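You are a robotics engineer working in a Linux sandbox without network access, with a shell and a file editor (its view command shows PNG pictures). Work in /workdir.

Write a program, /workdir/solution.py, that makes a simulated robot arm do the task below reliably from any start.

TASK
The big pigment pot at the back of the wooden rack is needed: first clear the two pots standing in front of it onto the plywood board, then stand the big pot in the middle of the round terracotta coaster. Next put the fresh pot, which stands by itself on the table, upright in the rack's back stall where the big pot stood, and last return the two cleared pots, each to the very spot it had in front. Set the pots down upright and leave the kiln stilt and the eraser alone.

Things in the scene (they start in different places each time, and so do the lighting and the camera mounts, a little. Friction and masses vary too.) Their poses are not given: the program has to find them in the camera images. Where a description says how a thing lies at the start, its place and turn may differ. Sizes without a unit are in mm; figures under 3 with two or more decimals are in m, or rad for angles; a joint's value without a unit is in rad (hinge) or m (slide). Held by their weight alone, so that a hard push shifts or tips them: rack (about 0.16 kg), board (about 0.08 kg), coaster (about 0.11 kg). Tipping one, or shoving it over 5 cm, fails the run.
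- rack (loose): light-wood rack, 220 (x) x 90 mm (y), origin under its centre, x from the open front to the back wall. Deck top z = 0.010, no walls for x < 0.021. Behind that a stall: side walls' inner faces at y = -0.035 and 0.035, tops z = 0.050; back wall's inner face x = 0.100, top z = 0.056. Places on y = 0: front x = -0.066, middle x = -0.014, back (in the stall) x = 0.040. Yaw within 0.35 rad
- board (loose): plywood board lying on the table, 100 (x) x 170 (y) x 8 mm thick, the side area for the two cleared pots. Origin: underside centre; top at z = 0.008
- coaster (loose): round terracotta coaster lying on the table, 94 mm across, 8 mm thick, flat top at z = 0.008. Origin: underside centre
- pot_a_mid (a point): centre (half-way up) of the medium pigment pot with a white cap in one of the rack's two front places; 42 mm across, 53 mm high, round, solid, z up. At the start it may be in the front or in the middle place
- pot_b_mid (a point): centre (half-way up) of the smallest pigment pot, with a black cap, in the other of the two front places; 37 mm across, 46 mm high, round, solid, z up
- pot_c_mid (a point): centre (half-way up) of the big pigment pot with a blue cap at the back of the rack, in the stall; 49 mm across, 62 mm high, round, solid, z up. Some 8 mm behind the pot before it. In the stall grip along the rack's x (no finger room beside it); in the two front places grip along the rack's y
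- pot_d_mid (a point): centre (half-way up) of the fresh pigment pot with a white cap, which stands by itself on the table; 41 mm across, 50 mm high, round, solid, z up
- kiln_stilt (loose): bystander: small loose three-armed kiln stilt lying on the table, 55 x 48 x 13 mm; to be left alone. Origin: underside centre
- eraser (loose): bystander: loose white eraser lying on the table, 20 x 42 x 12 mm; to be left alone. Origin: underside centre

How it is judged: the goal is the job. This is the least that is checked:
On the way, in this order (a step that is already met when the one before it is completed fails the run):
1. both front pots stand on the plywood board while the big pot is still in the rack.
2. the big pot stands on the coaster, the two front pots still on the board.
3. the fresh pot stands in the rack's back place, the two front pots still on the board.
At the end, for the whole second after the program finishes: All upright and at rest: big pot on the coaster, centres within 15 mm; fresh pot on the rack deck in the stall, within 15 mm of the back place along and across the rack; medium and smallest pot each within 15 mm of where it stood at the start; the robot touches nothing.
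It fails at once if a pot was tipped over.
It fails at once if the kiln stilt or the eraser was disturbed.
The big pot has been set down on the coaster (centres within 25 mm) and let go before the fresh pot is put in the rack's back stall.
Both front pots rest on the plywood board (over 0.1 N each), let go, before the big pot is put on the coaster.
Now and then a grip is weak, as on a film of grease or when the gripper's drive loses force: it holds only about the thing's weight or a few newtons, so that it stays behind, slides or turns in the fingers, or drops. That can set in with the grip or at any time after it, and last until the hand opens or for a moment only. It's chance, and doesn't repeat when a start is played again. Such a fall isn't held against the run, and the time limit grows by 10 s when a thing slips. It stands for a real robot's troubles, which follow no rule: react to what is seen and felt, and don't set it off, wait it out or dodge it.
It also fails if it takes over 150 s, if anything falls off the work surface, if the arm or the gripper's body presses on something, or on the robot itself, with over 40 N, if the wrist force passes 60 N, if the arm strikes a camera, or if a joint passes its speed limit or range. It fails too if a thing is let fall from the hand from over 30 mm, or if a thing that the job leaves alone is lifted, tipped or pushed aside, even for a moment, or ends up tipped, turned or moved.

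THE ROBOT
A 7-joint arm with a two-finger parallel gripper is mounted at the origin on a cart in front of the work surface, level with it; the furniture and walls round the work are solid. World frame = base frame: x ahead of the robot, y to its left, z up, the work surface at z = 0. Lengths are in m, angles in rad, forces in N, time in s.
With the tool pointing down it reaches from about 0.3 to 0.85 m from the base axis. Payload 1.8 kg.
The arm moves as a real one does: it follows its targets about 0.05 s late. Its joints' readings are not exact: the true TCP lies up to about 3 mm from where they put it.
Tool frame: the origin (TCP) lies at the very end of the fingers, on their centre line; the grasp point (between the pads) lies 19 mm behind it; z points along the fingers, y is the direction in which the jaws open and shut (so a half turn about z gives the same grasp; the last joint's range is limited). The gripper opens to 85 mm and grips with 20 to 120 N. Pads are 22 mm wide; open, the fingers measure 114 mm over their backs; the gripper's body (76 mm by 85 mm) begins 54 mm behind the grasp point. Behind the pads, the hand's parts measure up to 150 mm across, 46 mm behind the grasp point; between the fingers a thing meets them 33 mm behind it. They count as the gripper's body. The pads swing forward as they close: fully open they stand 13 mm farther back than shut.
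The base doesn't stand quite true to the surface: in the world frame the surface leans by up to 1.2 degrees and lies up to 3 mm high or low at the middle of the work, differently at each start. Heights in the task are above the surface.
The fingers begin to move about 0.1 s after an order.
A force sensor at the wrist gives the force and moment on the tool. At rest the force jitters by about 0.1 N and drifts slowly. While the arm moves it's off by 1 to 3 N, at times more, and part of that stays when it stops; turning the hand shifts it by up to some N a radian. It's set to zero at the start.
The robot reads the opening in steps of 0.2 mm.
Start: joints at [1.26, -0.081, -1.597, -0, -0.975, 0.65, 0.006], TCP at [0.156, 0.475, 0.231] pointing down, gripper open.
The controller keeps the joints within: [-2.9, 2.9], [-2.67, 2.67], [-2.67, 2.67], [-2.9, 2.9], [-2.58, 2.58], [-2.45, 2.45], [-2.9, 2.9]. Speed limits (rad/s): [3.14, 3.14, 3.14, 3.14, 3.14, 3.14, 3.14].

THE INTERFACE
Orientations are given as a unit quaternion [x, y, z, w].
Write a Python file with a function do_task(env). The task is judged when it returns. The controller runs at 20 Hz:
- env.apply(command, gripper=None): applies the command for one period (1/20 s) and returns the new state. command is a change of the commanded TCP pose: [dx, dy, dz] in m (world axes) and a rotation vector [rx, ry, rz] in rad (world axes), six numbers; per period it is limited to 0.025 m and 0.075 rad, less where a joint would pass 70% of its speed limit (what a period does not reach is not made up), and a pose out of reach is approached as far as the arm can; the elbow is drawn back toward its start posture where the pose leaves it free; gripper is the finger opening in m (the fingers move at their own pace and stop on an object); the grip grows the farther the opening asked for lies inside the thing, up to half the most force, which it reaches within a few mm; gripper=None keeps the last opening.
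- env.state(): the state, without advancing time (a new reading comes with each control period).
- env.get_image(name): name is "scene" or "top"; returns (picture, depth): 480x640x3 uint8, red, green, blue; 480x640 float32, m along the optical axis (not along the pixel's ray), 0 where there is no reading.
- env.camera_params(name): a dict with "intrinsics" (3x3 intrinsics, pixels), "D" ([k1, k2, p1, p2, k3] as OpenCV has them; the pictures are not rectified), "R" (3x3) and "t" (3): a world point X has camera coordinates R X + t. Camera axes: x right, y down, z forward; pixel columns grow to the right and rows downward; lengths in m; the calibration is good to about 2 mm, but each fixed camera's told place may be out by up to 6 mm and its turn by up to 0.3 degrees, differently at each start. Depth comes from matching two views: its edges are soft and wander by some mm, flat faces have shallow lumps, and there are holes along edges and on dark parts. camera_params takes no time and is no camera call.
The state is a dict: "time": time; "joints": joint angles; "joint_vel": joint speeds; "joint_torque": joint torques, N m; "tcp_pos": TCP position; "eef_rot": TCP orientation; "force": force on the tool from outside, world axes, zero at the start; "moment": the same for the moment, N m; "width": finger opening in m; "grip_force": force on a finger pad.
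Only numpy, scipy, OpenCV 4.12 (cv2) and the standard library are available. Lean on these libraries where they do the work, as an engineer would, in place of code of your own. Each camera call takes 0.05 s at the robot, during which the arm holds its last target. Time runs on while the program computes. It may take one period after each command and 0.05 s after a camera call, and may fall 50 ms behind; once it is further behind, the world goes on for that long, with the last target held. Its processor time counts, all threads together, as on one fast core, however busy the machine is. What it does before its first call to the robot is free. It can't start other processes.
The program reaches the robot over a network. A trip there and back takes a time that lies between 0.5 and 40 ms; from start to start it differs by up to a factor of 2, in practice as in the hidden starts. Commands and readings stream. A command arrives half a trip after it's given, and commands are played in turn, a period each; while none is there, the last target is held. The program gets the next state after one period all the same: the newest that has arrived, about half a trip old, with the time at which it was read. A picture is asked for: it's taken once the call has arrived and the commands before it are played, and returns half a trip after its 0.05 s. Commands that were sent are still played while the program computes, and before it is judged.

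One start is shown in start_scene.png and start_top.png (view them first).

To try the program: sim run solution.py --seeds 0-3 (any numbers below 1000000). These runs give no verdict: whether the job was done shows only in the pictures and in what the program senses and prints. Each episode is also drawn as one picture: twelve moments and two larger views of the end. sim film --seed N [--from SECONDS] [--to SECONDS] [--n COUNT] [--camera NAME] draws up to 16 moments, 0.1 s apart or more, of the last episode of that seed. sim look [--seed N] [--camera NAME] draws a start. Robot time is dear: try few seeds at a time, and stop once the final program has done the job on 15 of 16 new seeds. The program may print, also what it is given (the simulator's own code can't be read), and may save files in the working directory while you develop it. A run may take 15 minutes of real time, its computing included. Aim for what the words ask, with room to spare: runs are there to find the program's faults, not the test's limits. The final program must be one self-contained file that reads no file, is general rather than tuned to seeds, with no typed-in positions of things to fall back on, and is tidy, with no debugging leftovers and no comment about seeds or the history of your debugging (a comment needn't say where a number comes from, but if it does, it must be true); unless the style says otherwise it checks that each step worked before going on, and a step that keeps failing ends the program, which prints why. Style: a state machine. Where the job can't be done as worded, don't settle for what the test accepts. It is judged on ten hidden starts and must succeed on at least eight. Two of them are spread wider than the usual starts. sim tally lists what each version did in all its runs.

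View /workdir/start_scene.png

View /workdir/start_top.png

```bash
cd /workdir; ls -la; sim --help; sim run --help; nproc; python3 -c "import cv2,scipy,numpy;print(cv2.__version__,scipy.__version__,numpy.__version__)"
```

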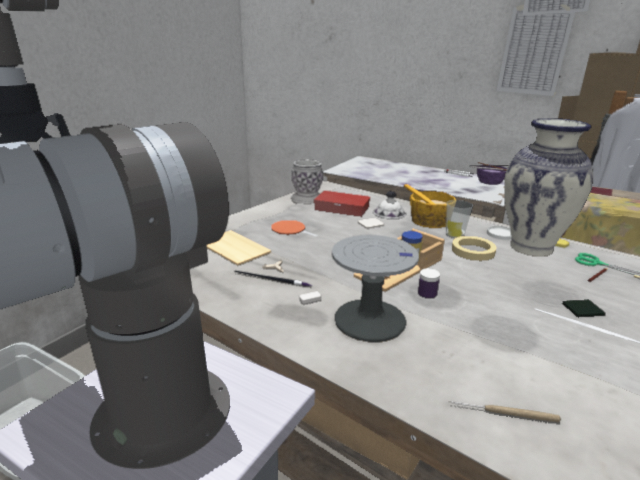

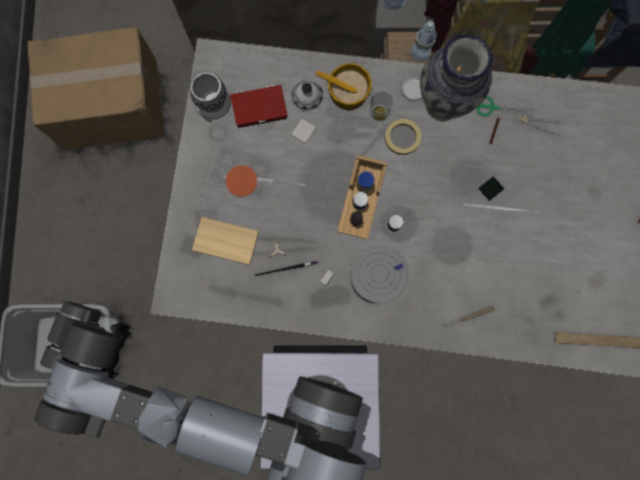

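```text
total 748
drwxr-xr-x  3 agent agent   4096 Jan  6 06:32 .
drwxr-xr-x 23 root  root    4096 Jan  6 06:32 ..
drwxr-xr-x  2 agent agent   4096 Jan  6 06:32 pics
-rw-r--r--  1 agent agent 405426 Jan  1  1970 start_scene.png
-rw-r--r--  1 agent agent 347632 Jan  1  1970 start_top.png
usage: sim [-h] {run,look,film,tally} ...

positional arguments:
  {run,look,film,tally}

options:
  -h, --help            show this help message and exit
usage: sim run [-h] [--seeds SEEDS] [--film] program

positional arguments:
  program

options:
  -h, --help     show this help message and exit
  --seeds SEEDS
  --film
4
4.12.0 1.16.1 2.3.5
```

```bash
cd /workdir; sim look --help; sim film --help; sim tally; mkdir -p data; cat > cap.py <<'E'
import numpy as np, pickle, time, os
def do_task(env):
    d={'state':env.state()}
    for n in ('top','scene'):
        d[n]=[env.get_image(n) for _ in range(4)]
        d[n+'_p']=env.camera_params(n)
    k=len(os.listdir('data'))
    import hashlib
    h=hashlib.md5(d['top'][0][0].tobytes()).hexdigest()[:6]
    pickle.dump(d,open(f'data/{h}.pkl','wb'))
    print(h, d['state'], d['top_p'], d['scene_p'])
E
sim run cap.py --seeds 0-3; ls data pics
```

```text
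usage: sim look [-h] [--seed SEED] [--camera CAMERA]

options:
  -h, --help       show this help message and exit
  --seed SEED
  --camera CAMERA
usage: sim film [-h] [--seed SEED] [--from START] [--to STOP] [--n N]
                [--camera CAMERA]

options:
  -h, --help       show this help message and exit
  --seed SEED
  --from START
  --to STOP
  --n N
  --camera CAMERA
no runs yet
seed 0: ran (1.87 s)
  peaks (forces smoothed over 0.04 s; joint_speed as a share of its limit): {'wrist_N': 0.13, 'joint_speed': 0.0}
  printed:
    2e76a5 {'time': 0.0, 'joints': array([ 1.26014129e+00, -7.54886030e-02, -1.59724788e+00,  1.34840259e-03,
           -9.77315063e-01,  6.50332950e-01,  6.21993781e-03]), 'joint_vel': array([ 3.00290735e-04, -2.68767342e-04,  1.70720818e-04,  4.51595592e-04,
           -1.98170416e-04,  2.20736060e-03, -6.28899352e-05]), 'joint_torque': array([-3.22615521e-02, -3.46307422e+01,  4.68343638e+01, -1.77060529e+00,
            2.19514253e+00,  5.88541271e-02,  7.26842634e-03]), 'tcp_pos': array([0.15478864, 0.47392269, 0.2281692 ]), 'eef_rot': array([ 0.80978708,  0.58671046, -0.00354825,  0.00176925]), 'force': array([0., 0., 0.]), 'moment': array([-0.00433188, -0.00280202, -0.00651583]), 'grip_force': 0.0, 'width': 0.08532} {'intrinsics': array([[613.60147866,   0.        , 311.7883494 ],
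           [  0.        , 613.60147866, 228.61147354],
           [  0.        ,   0.        ,   1.        ]]), 'D': array([0.03635326, 0.        , 0.        , 0.        , 0.        ]), 'R': array([[ 0.00260161, -0.99995473, -0.00915238],
           [-0.98577248, -0.00102629, -0.16808204],
           [ 0.16806504,  0.00945945, -0.98573052]]), 't': array([0.0292938 , 0.48603208, 1.6563926 ])} {'intrinsics': array([[454.76386099,   0.        , 321.97671611],
           [  0.        , 454.76386099, 242.00678369],
           [  0.        ,   0.        ,   1.        ]]), 'D': array([0.02868329, 0.        , 0.        , 0.        , 0.        ]), 'R': array([[ 0.500115  , -0.86505107, -0.03964383],
           [-0.39142072, -0.18498253, -0.90142736],
           [ 0.77244728,  0.46633476, -0.43111145]]), 't': array([-0.22811354,  0.23077718,  0.65380359])}
seed 1: ran (1.92 s)
  peaks (forces smoothed over 0.04 s; joint_speed as a share of its limit): {'wrist_N': 0.9, 'joint_speed': 0.01}
  printed:
    87dff2 {'time': 0.0, 'joints': array([ 1.26031997e+00, -7.57982321e-02, -1.60904953e+00,  1.37096200e-03,
           -9.77251616e-01,  6.50414342e-01,  6.19516691e-03]), 'joint_vel': array([-0.00149095,  0.02000757, -0.03118255,  0.00558937, -0.01125743,
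            0.00795294,  0.00014071]), 'joint_torque': array([-5.96463749e-01, -3.34732279e+01,  3.69743316e+01, -1.82820677e+00,
            2.19236075e+00,  3.45863737e-02,  7.16005620e-03]), 'tcp_pos': array([0.15320489, 0.46931051, 0.2221847 ]), 'eef_rot': array([ 0.80969772,  0.58676723, -0.0081939 ,  0.00516585]), 'force': array([0., 0., 0.]), 'moment': array([ 0.00642989, -0.01471129,  0.00435248]), 'grip_force': 0.0, 'width': 0.08532} {'intrinsics': array([[613.60147866,   0.        , 311.7883494 ],
           [  0.        , 613.60147866, 228.61147354],
           [  0.        ,   0.        ,   1.        ]]), 'D': array([0.03635326, 0.        , 0.        , 0.        , 0.        ]), 'R': array([[-0.0190706 , -0.99981348,  0.0030513 ],
           [-0.99093817,  0.01849529, -0.13303937],
           [ 0.13295812, -0.00556079, -0.99110606]]), 't': array([0.0235156 , 0.45333153, 1.66609113])} {'intrinsics': array([[454.76386099,   0.        , 321.97671611],
           [  0.        , 454.76386099, 242.00678369],
           [  0.        ,   0.        ,   1.        ]]), 'D': array([0.02868329, 0.        , 0.        , 0.        , 0.        ]), 'R': array([[ 0.50944086, -0.86042506, -0.01177826],
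           [-0.38982297, -0.21856079, -0.89457768],
           [ 0.76714279,  0.46032587, -0.44675725]]), 't': array([-0.22776897,  0.24319269,  0.63520786])}
seed 2: ran (1.92 s)
  peaks (forces smoothed over 0.04 s; joint_speed as a share of its limit): {'wrist_N': 0.11, 'joint_speed': 0.0}
  printed:
    e31e62 {'time': 0.0, 'joints': array([ 1.26013587e+00, -7.54439662e-02, -1.59725761e+00,  1.33639293e-03,
           -9.77375346e-01,  6.50344117e-01,  6.20383765e-03]), 'joint_vel': array([ 1.29530650e-03,  1.08129680e-04,  1.01521904e-03, -3.39780825e-05,
           -8.83374183e-04,  8.24259878e-04, -8.78126234e-05]), 'joint_torque': array([ 1.02365557e-01, -3.48299645e+01,  4.68095765e+01, -1.75467310e+00,
            2.14910082e+00,  7.28503223e-02, -1.28160583e-03]), 'tcp_pos': array([0.1547846 , 0.47388409, 0.22813752]), 'eef_rot': array([ 0.80978393,  0.58671439, -0.00359543,  0.00181127]), 'force': array([0., 0., 0.]), 'moment': array([ 0.00161935,  0.00844823, -0.00460122]), 'grip_force': 0.0, 'width': 0.08532} {'intrinsics': array([[613.60147866,   0.        , 311.7883494 ],
           [  0.        , 613.60147866, 228.61147354],
           [  0.        ,   0.        ,   1.        ]]), 'D': array([0.03635326, 0.        , 0.        , 0.        , 0.        ]), 'R': array([[-0.02903163, -0.9993496 , -0.02139032],
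           [-0.98518811,  0.03222517, -0.16842186],
           [ 0.16900163,  0.01618393, -0.98548289]]), 't': array([0.03324516, 0.4697517 , 1.67900489])} {'intrinsics': array([[454.76386099,   0.        , 321.97671611],
           [  0.        , 454.76386099, 242.00678369],
           [  0.        ,   0.        ,   1.        ]]), 'D': array([0.02868329, 0.        , 0.        , 0.        , 0.        ]), 'R': array([[ 0.50977911, -0.86026722, -0.00809674],
           [-0.37606444, -0.21436472, -0.90145621],
           [ 0.77375758,  0.46258844, -0.43279457]]), 't': array([-0.23627244,  0.21998339,  0.65955446])}
seed 3: ran (1.86 s)
  peaks (forces smoothed over 0.04 s; joint_speed as a share of its limit): {'wrist_N': 0.81, 'joint_speed': 0.01}
  printed:
    09143f {'time': 0.0, 'joints': array([ 1.25999798e+00, -7.56513967e-02, -1.60902605e+00,  1.25074798e-03,
           -9.77150559e-01,  6.50272735e-01,  6.20742845e-03]), 'joint_vel': array([-0.0008567 ,  0.02046555, -0.03255801,  0.00453174, -0.01191597,
            0.00578425, -0.00012321]), 'joint_torque': array([ 6.77408710e-01, -3.43781606e+01,  3.68696372e+01, -1.65877155e+00,
            2.09246641e+00,  9.57968220e-02,  8.79879276e-03]), 'tcp_pos': array([0.15343246, 0.46932709, 0.2221328 ]), 'eef_rot': array([ 0.809798  ,  0.58662987, -0.00811108,  0.00517769]), 'force': array([0., 0., 0.]), 'moment': array([-0.00427937, -0.0059491 , -0.0090972 ]), 'grip_force': 0.0, 'width': 0.08532} {'intrinsics': array([[613.60147866,   0.        , 311.7883494 ],
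           [  0.        , 613.60147866, 228.61147354],
           [  0.        ,   0.        ,   1.        ]]), 'D': array([0.03635326, 0.        , 0.        , 0.        , 0.        ]), 'R': array([[-0.01223942, -0.99988222, -0.00925991],
           [-0.98459343,  0.01366669, -0.17432441],
           [ 0.17443043,  0.00698362, -0.98464474]]), 't': array([0.02262094, 0.46479447, 1.6673958 ])} {'intrinsics': array([[454.76386099,   0.        , 321.97671611],
           [  0.        , 454.76386099, 242.00678369],
           [  0.        ,   0.        ,   1.        ]]), 'D': array([0.02868329, 0.        , 0.        , 0.        , 0.        ]), 'R': array([[ 0.53600182, -0.84367805,  0.03015611],
           [-0.33675375, -0.24642778, -0.90877404],
           [ 0.77414402,  0.47694936, -0.41619749]]), 't': array([-0.2264991 ,  0.2195531 ,  0.64698811])}
4 run
data:
09143f.pkl
2e76a5.pkl
87dff2.pkl
e31e62.pkl

pics:
```

```bash
cd /workdir; mv data/2e76a5.pkl data/s0.pkl; mv data/87dff2.pkl data/s1.pkl; mv data/e31e62.pkl data/s2.pkl; mv data/09143f.pkl data/s3.pkl
sed -i 's/print(h,.*/print("H",h)/' cap.py
sim run cap.py --seeds 4-15 > cap.log; python3 - <<'E'
import re,os
t=open('cap.log').read()
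for s,h in re.findall(r'seed (\d+):.*?H (\w+)',t,re.S): os.rename(f'data/{h}.pkl',f'data/s{s}.pkl')
E
ls data pics; cat > view.py <<'E'
import pickle,numpy as np,cv2
for n in ('top','scene'):
  for b in range(2):
    ims=[]
    for s in range(b*8,b*8+8):
        d=pickle.load(open(f'data/s{s}.pkl','rb'))
        im=d[n][0][0][:,:,::-1]
        im=im[40:380,130:530] if n=='top' else im[110:400,180:600]
        im=cv2.resize(im,None,fx=1.2,fy=1.2); cv2.putText(im,str(s),(5,20),0,.7,(0,255,0),2)
        ims.append(im)
    cv2.imwrite(f'm_{n}{b}.png',np.vstack([np.hstack(ims[:4]),np.hstack(ims[4:])]))
E
python3 view.py
```

View /workdir/m_top0.png

View /workdir/m_top1.png

View /workdir/m_scene0.png

```text
data:
s0.pkl
s1.pkl
s10.pkl
s11.pkl
s12.pkl
s13.pkl
s14.pkl
s15.pkl
s2.pkl
s3.pkl
s4.pkl
s5.pkl
s6.pkl
s7.pkl
s8.pkl
s9.pkl

pics:
```

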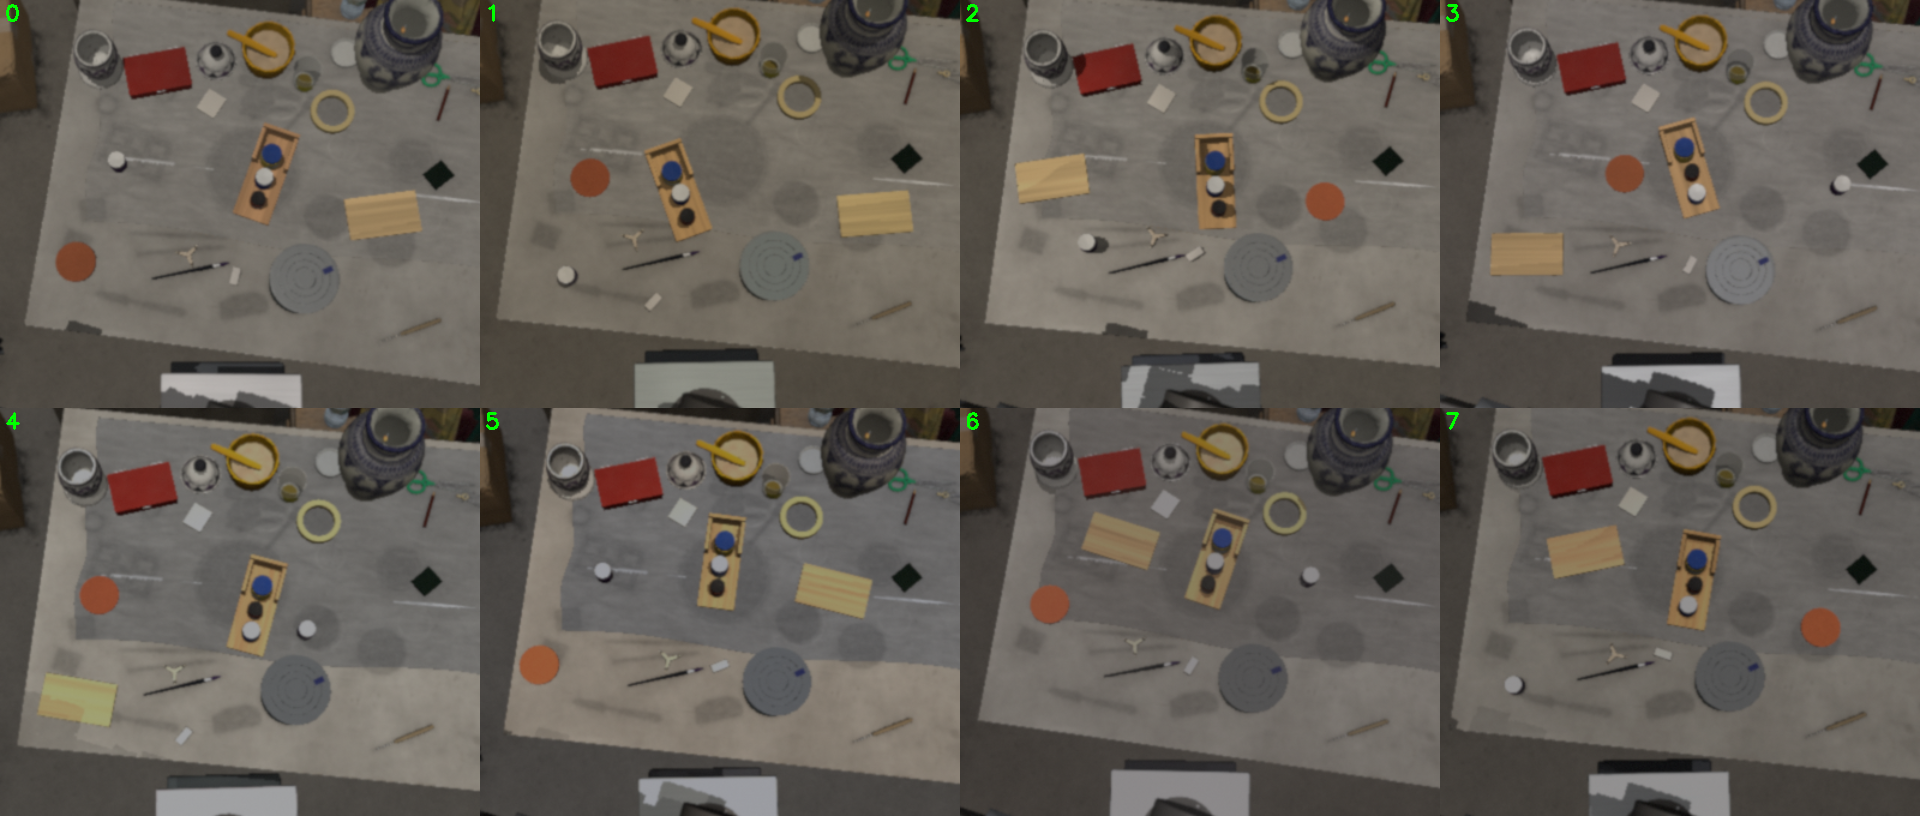

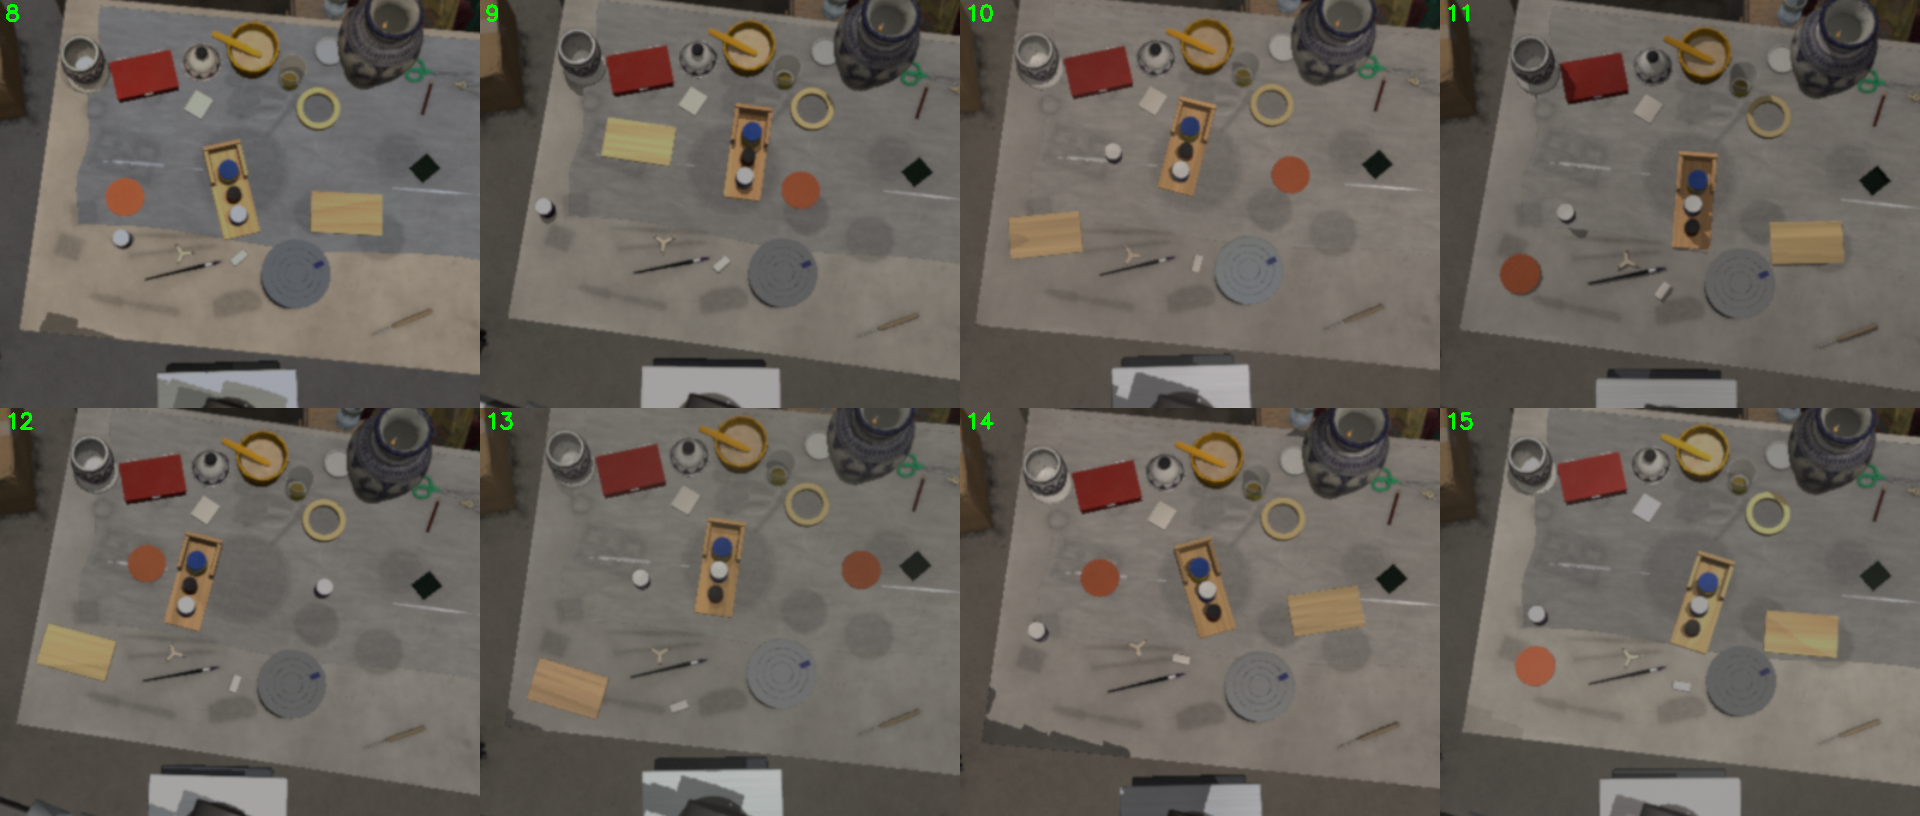

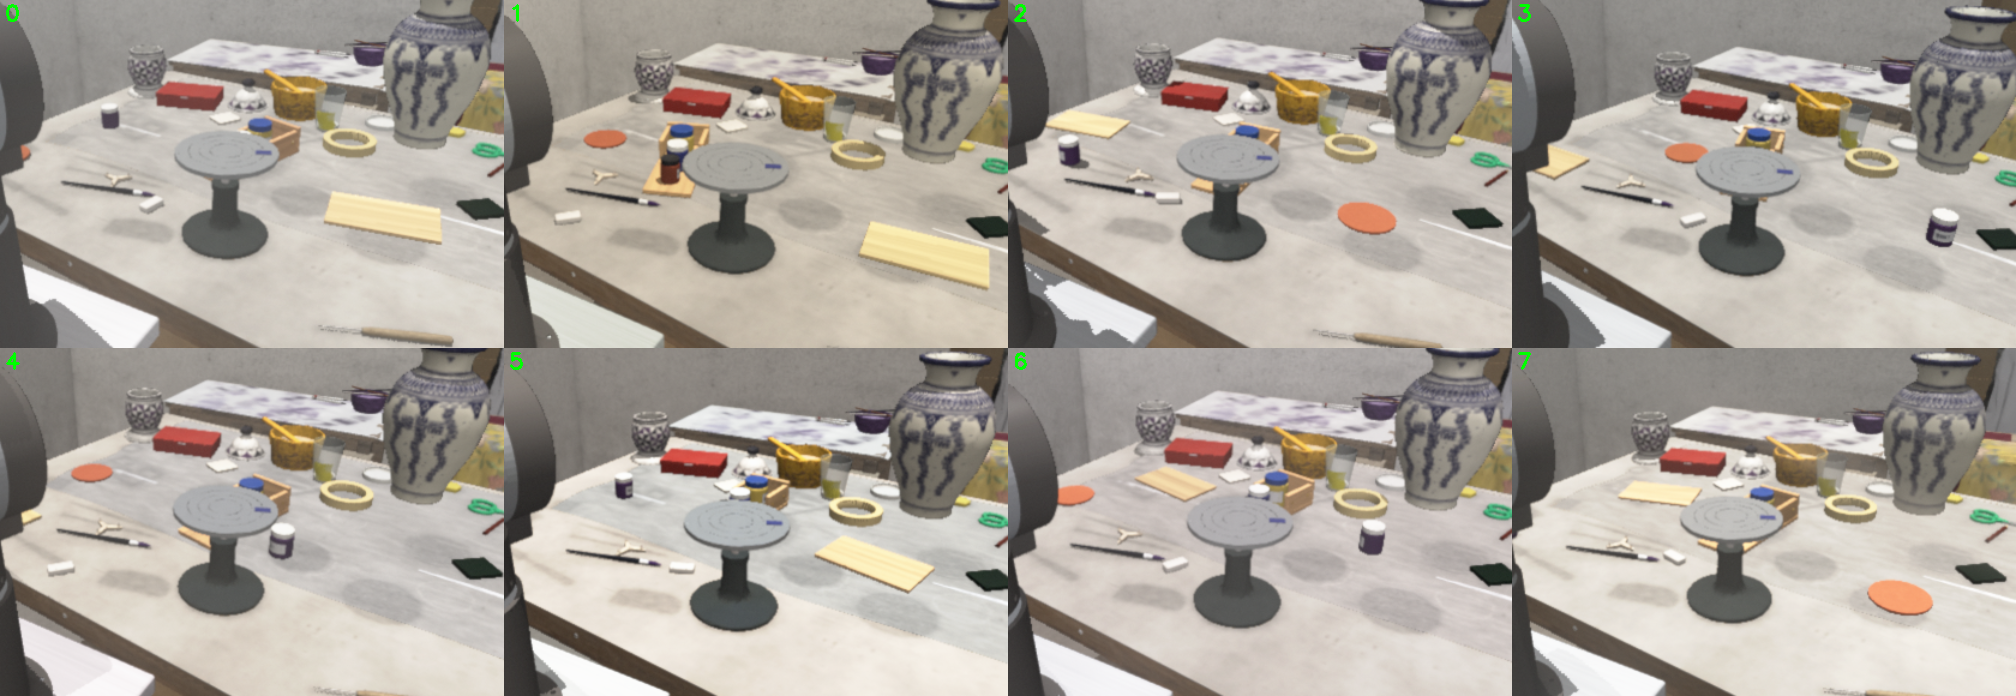

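```bash
cd /workdir; cat > v2.py <<'E'
import pickle,numpy as np,cv2,sys
def cloud(dep,p):
    v,u=np.mgrid[:480,:640]
    n=cv2.undistortPoints(np.stack([u,v],-1).reshape(-1,1,2).astype(np.float64),p['intrinsics'],p['D']).reshape(480,640,2)
    X=np.dstack([n*dep[...,None],dep])
    return (X-p['t'])@p['R']
if __name__=='__main__':
  rows=[]
  for s in (0,4,11):
    d=pickle.load(open(f'data/s{s}.pkl','rb'))
    deps=np.array([x[1] for x in d['top']]); 
    print('temporal std',np.median(deps[:,150:300,200:450].std(0)), 'rgb',np.array([x[0] for x in d['top']]).astype(float).std(0).mean())
    P=cloud(deps[0],d['top_p'])
    m=(deps[0]>0)&(P[...,0]>.3)&(P[...,0]<.8)&(abs(P[...,1])<.4)&(abs(P[...,2])<.03)
    Q=P[m]
    for i in range(5):
        A=np.c_[Q[:,:2],np.ones(len(Q))];c=np.linalg.lstsq(A,Q[:,2],rcond=None)[0];r=Q[:,2]-A@c;Q=Q[abs(r)<2.5*r.std()]
    print(c,r.std())
    h=P[...,2]-P[...,0]*c[0]-P[...,1]*c[1]-c[2]
    print('wheel',np.median(h[260:280,370:390]),P[270,380], 'max',h[40:110,420:500][deps[0][40:110,420:500]>0].max())
    v=cv2.applyColorMap(np.clip((h+.01)/.09*255,0,255).astype(np.uint8),cv2.COLORMAP_TURBO);v[deps[0]==0]=0
    sl=np.s_[130:300,170:490]
    rows.append(np.hstack([cv2.resize(x[sl],None,fx=3,fy=3,interpolation=0) for x in (d['top'][0][0][...,::-1],v)]))
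  cv2.imwrite('o.png',np.vstack(rows))
E
python3 v2.py
```

View /workdir/o.png

```text
temporal std 0.0038377224 rgb 0.5591560847216879
[-0.00354744  0.00835388  0.00742576] 0.005821850444895385
wheel 0.14094315543228472 [ 0.36091479 -0.1458181   0.14510763] max 0.31535584846630454
temporal std 0.0038431203 rgb 0.5703151533051604
[-0.01772402 -0.00110531  0.00899647] 0.005753252780505816
wheel 0.14400605199892302 [ 0.36009106 -0.16169106  0.13945903] max 0.3119681494158472
temporal std 0.003882089 rgb 0.5944767675588923
[ 0.00223489 -0.01033299 -0.00563848] 0.005844545490358882
wheel 0.1459066253507189 [ 0.35811778 -0.1538943   0.14209533] max 0.3126994723493109
```

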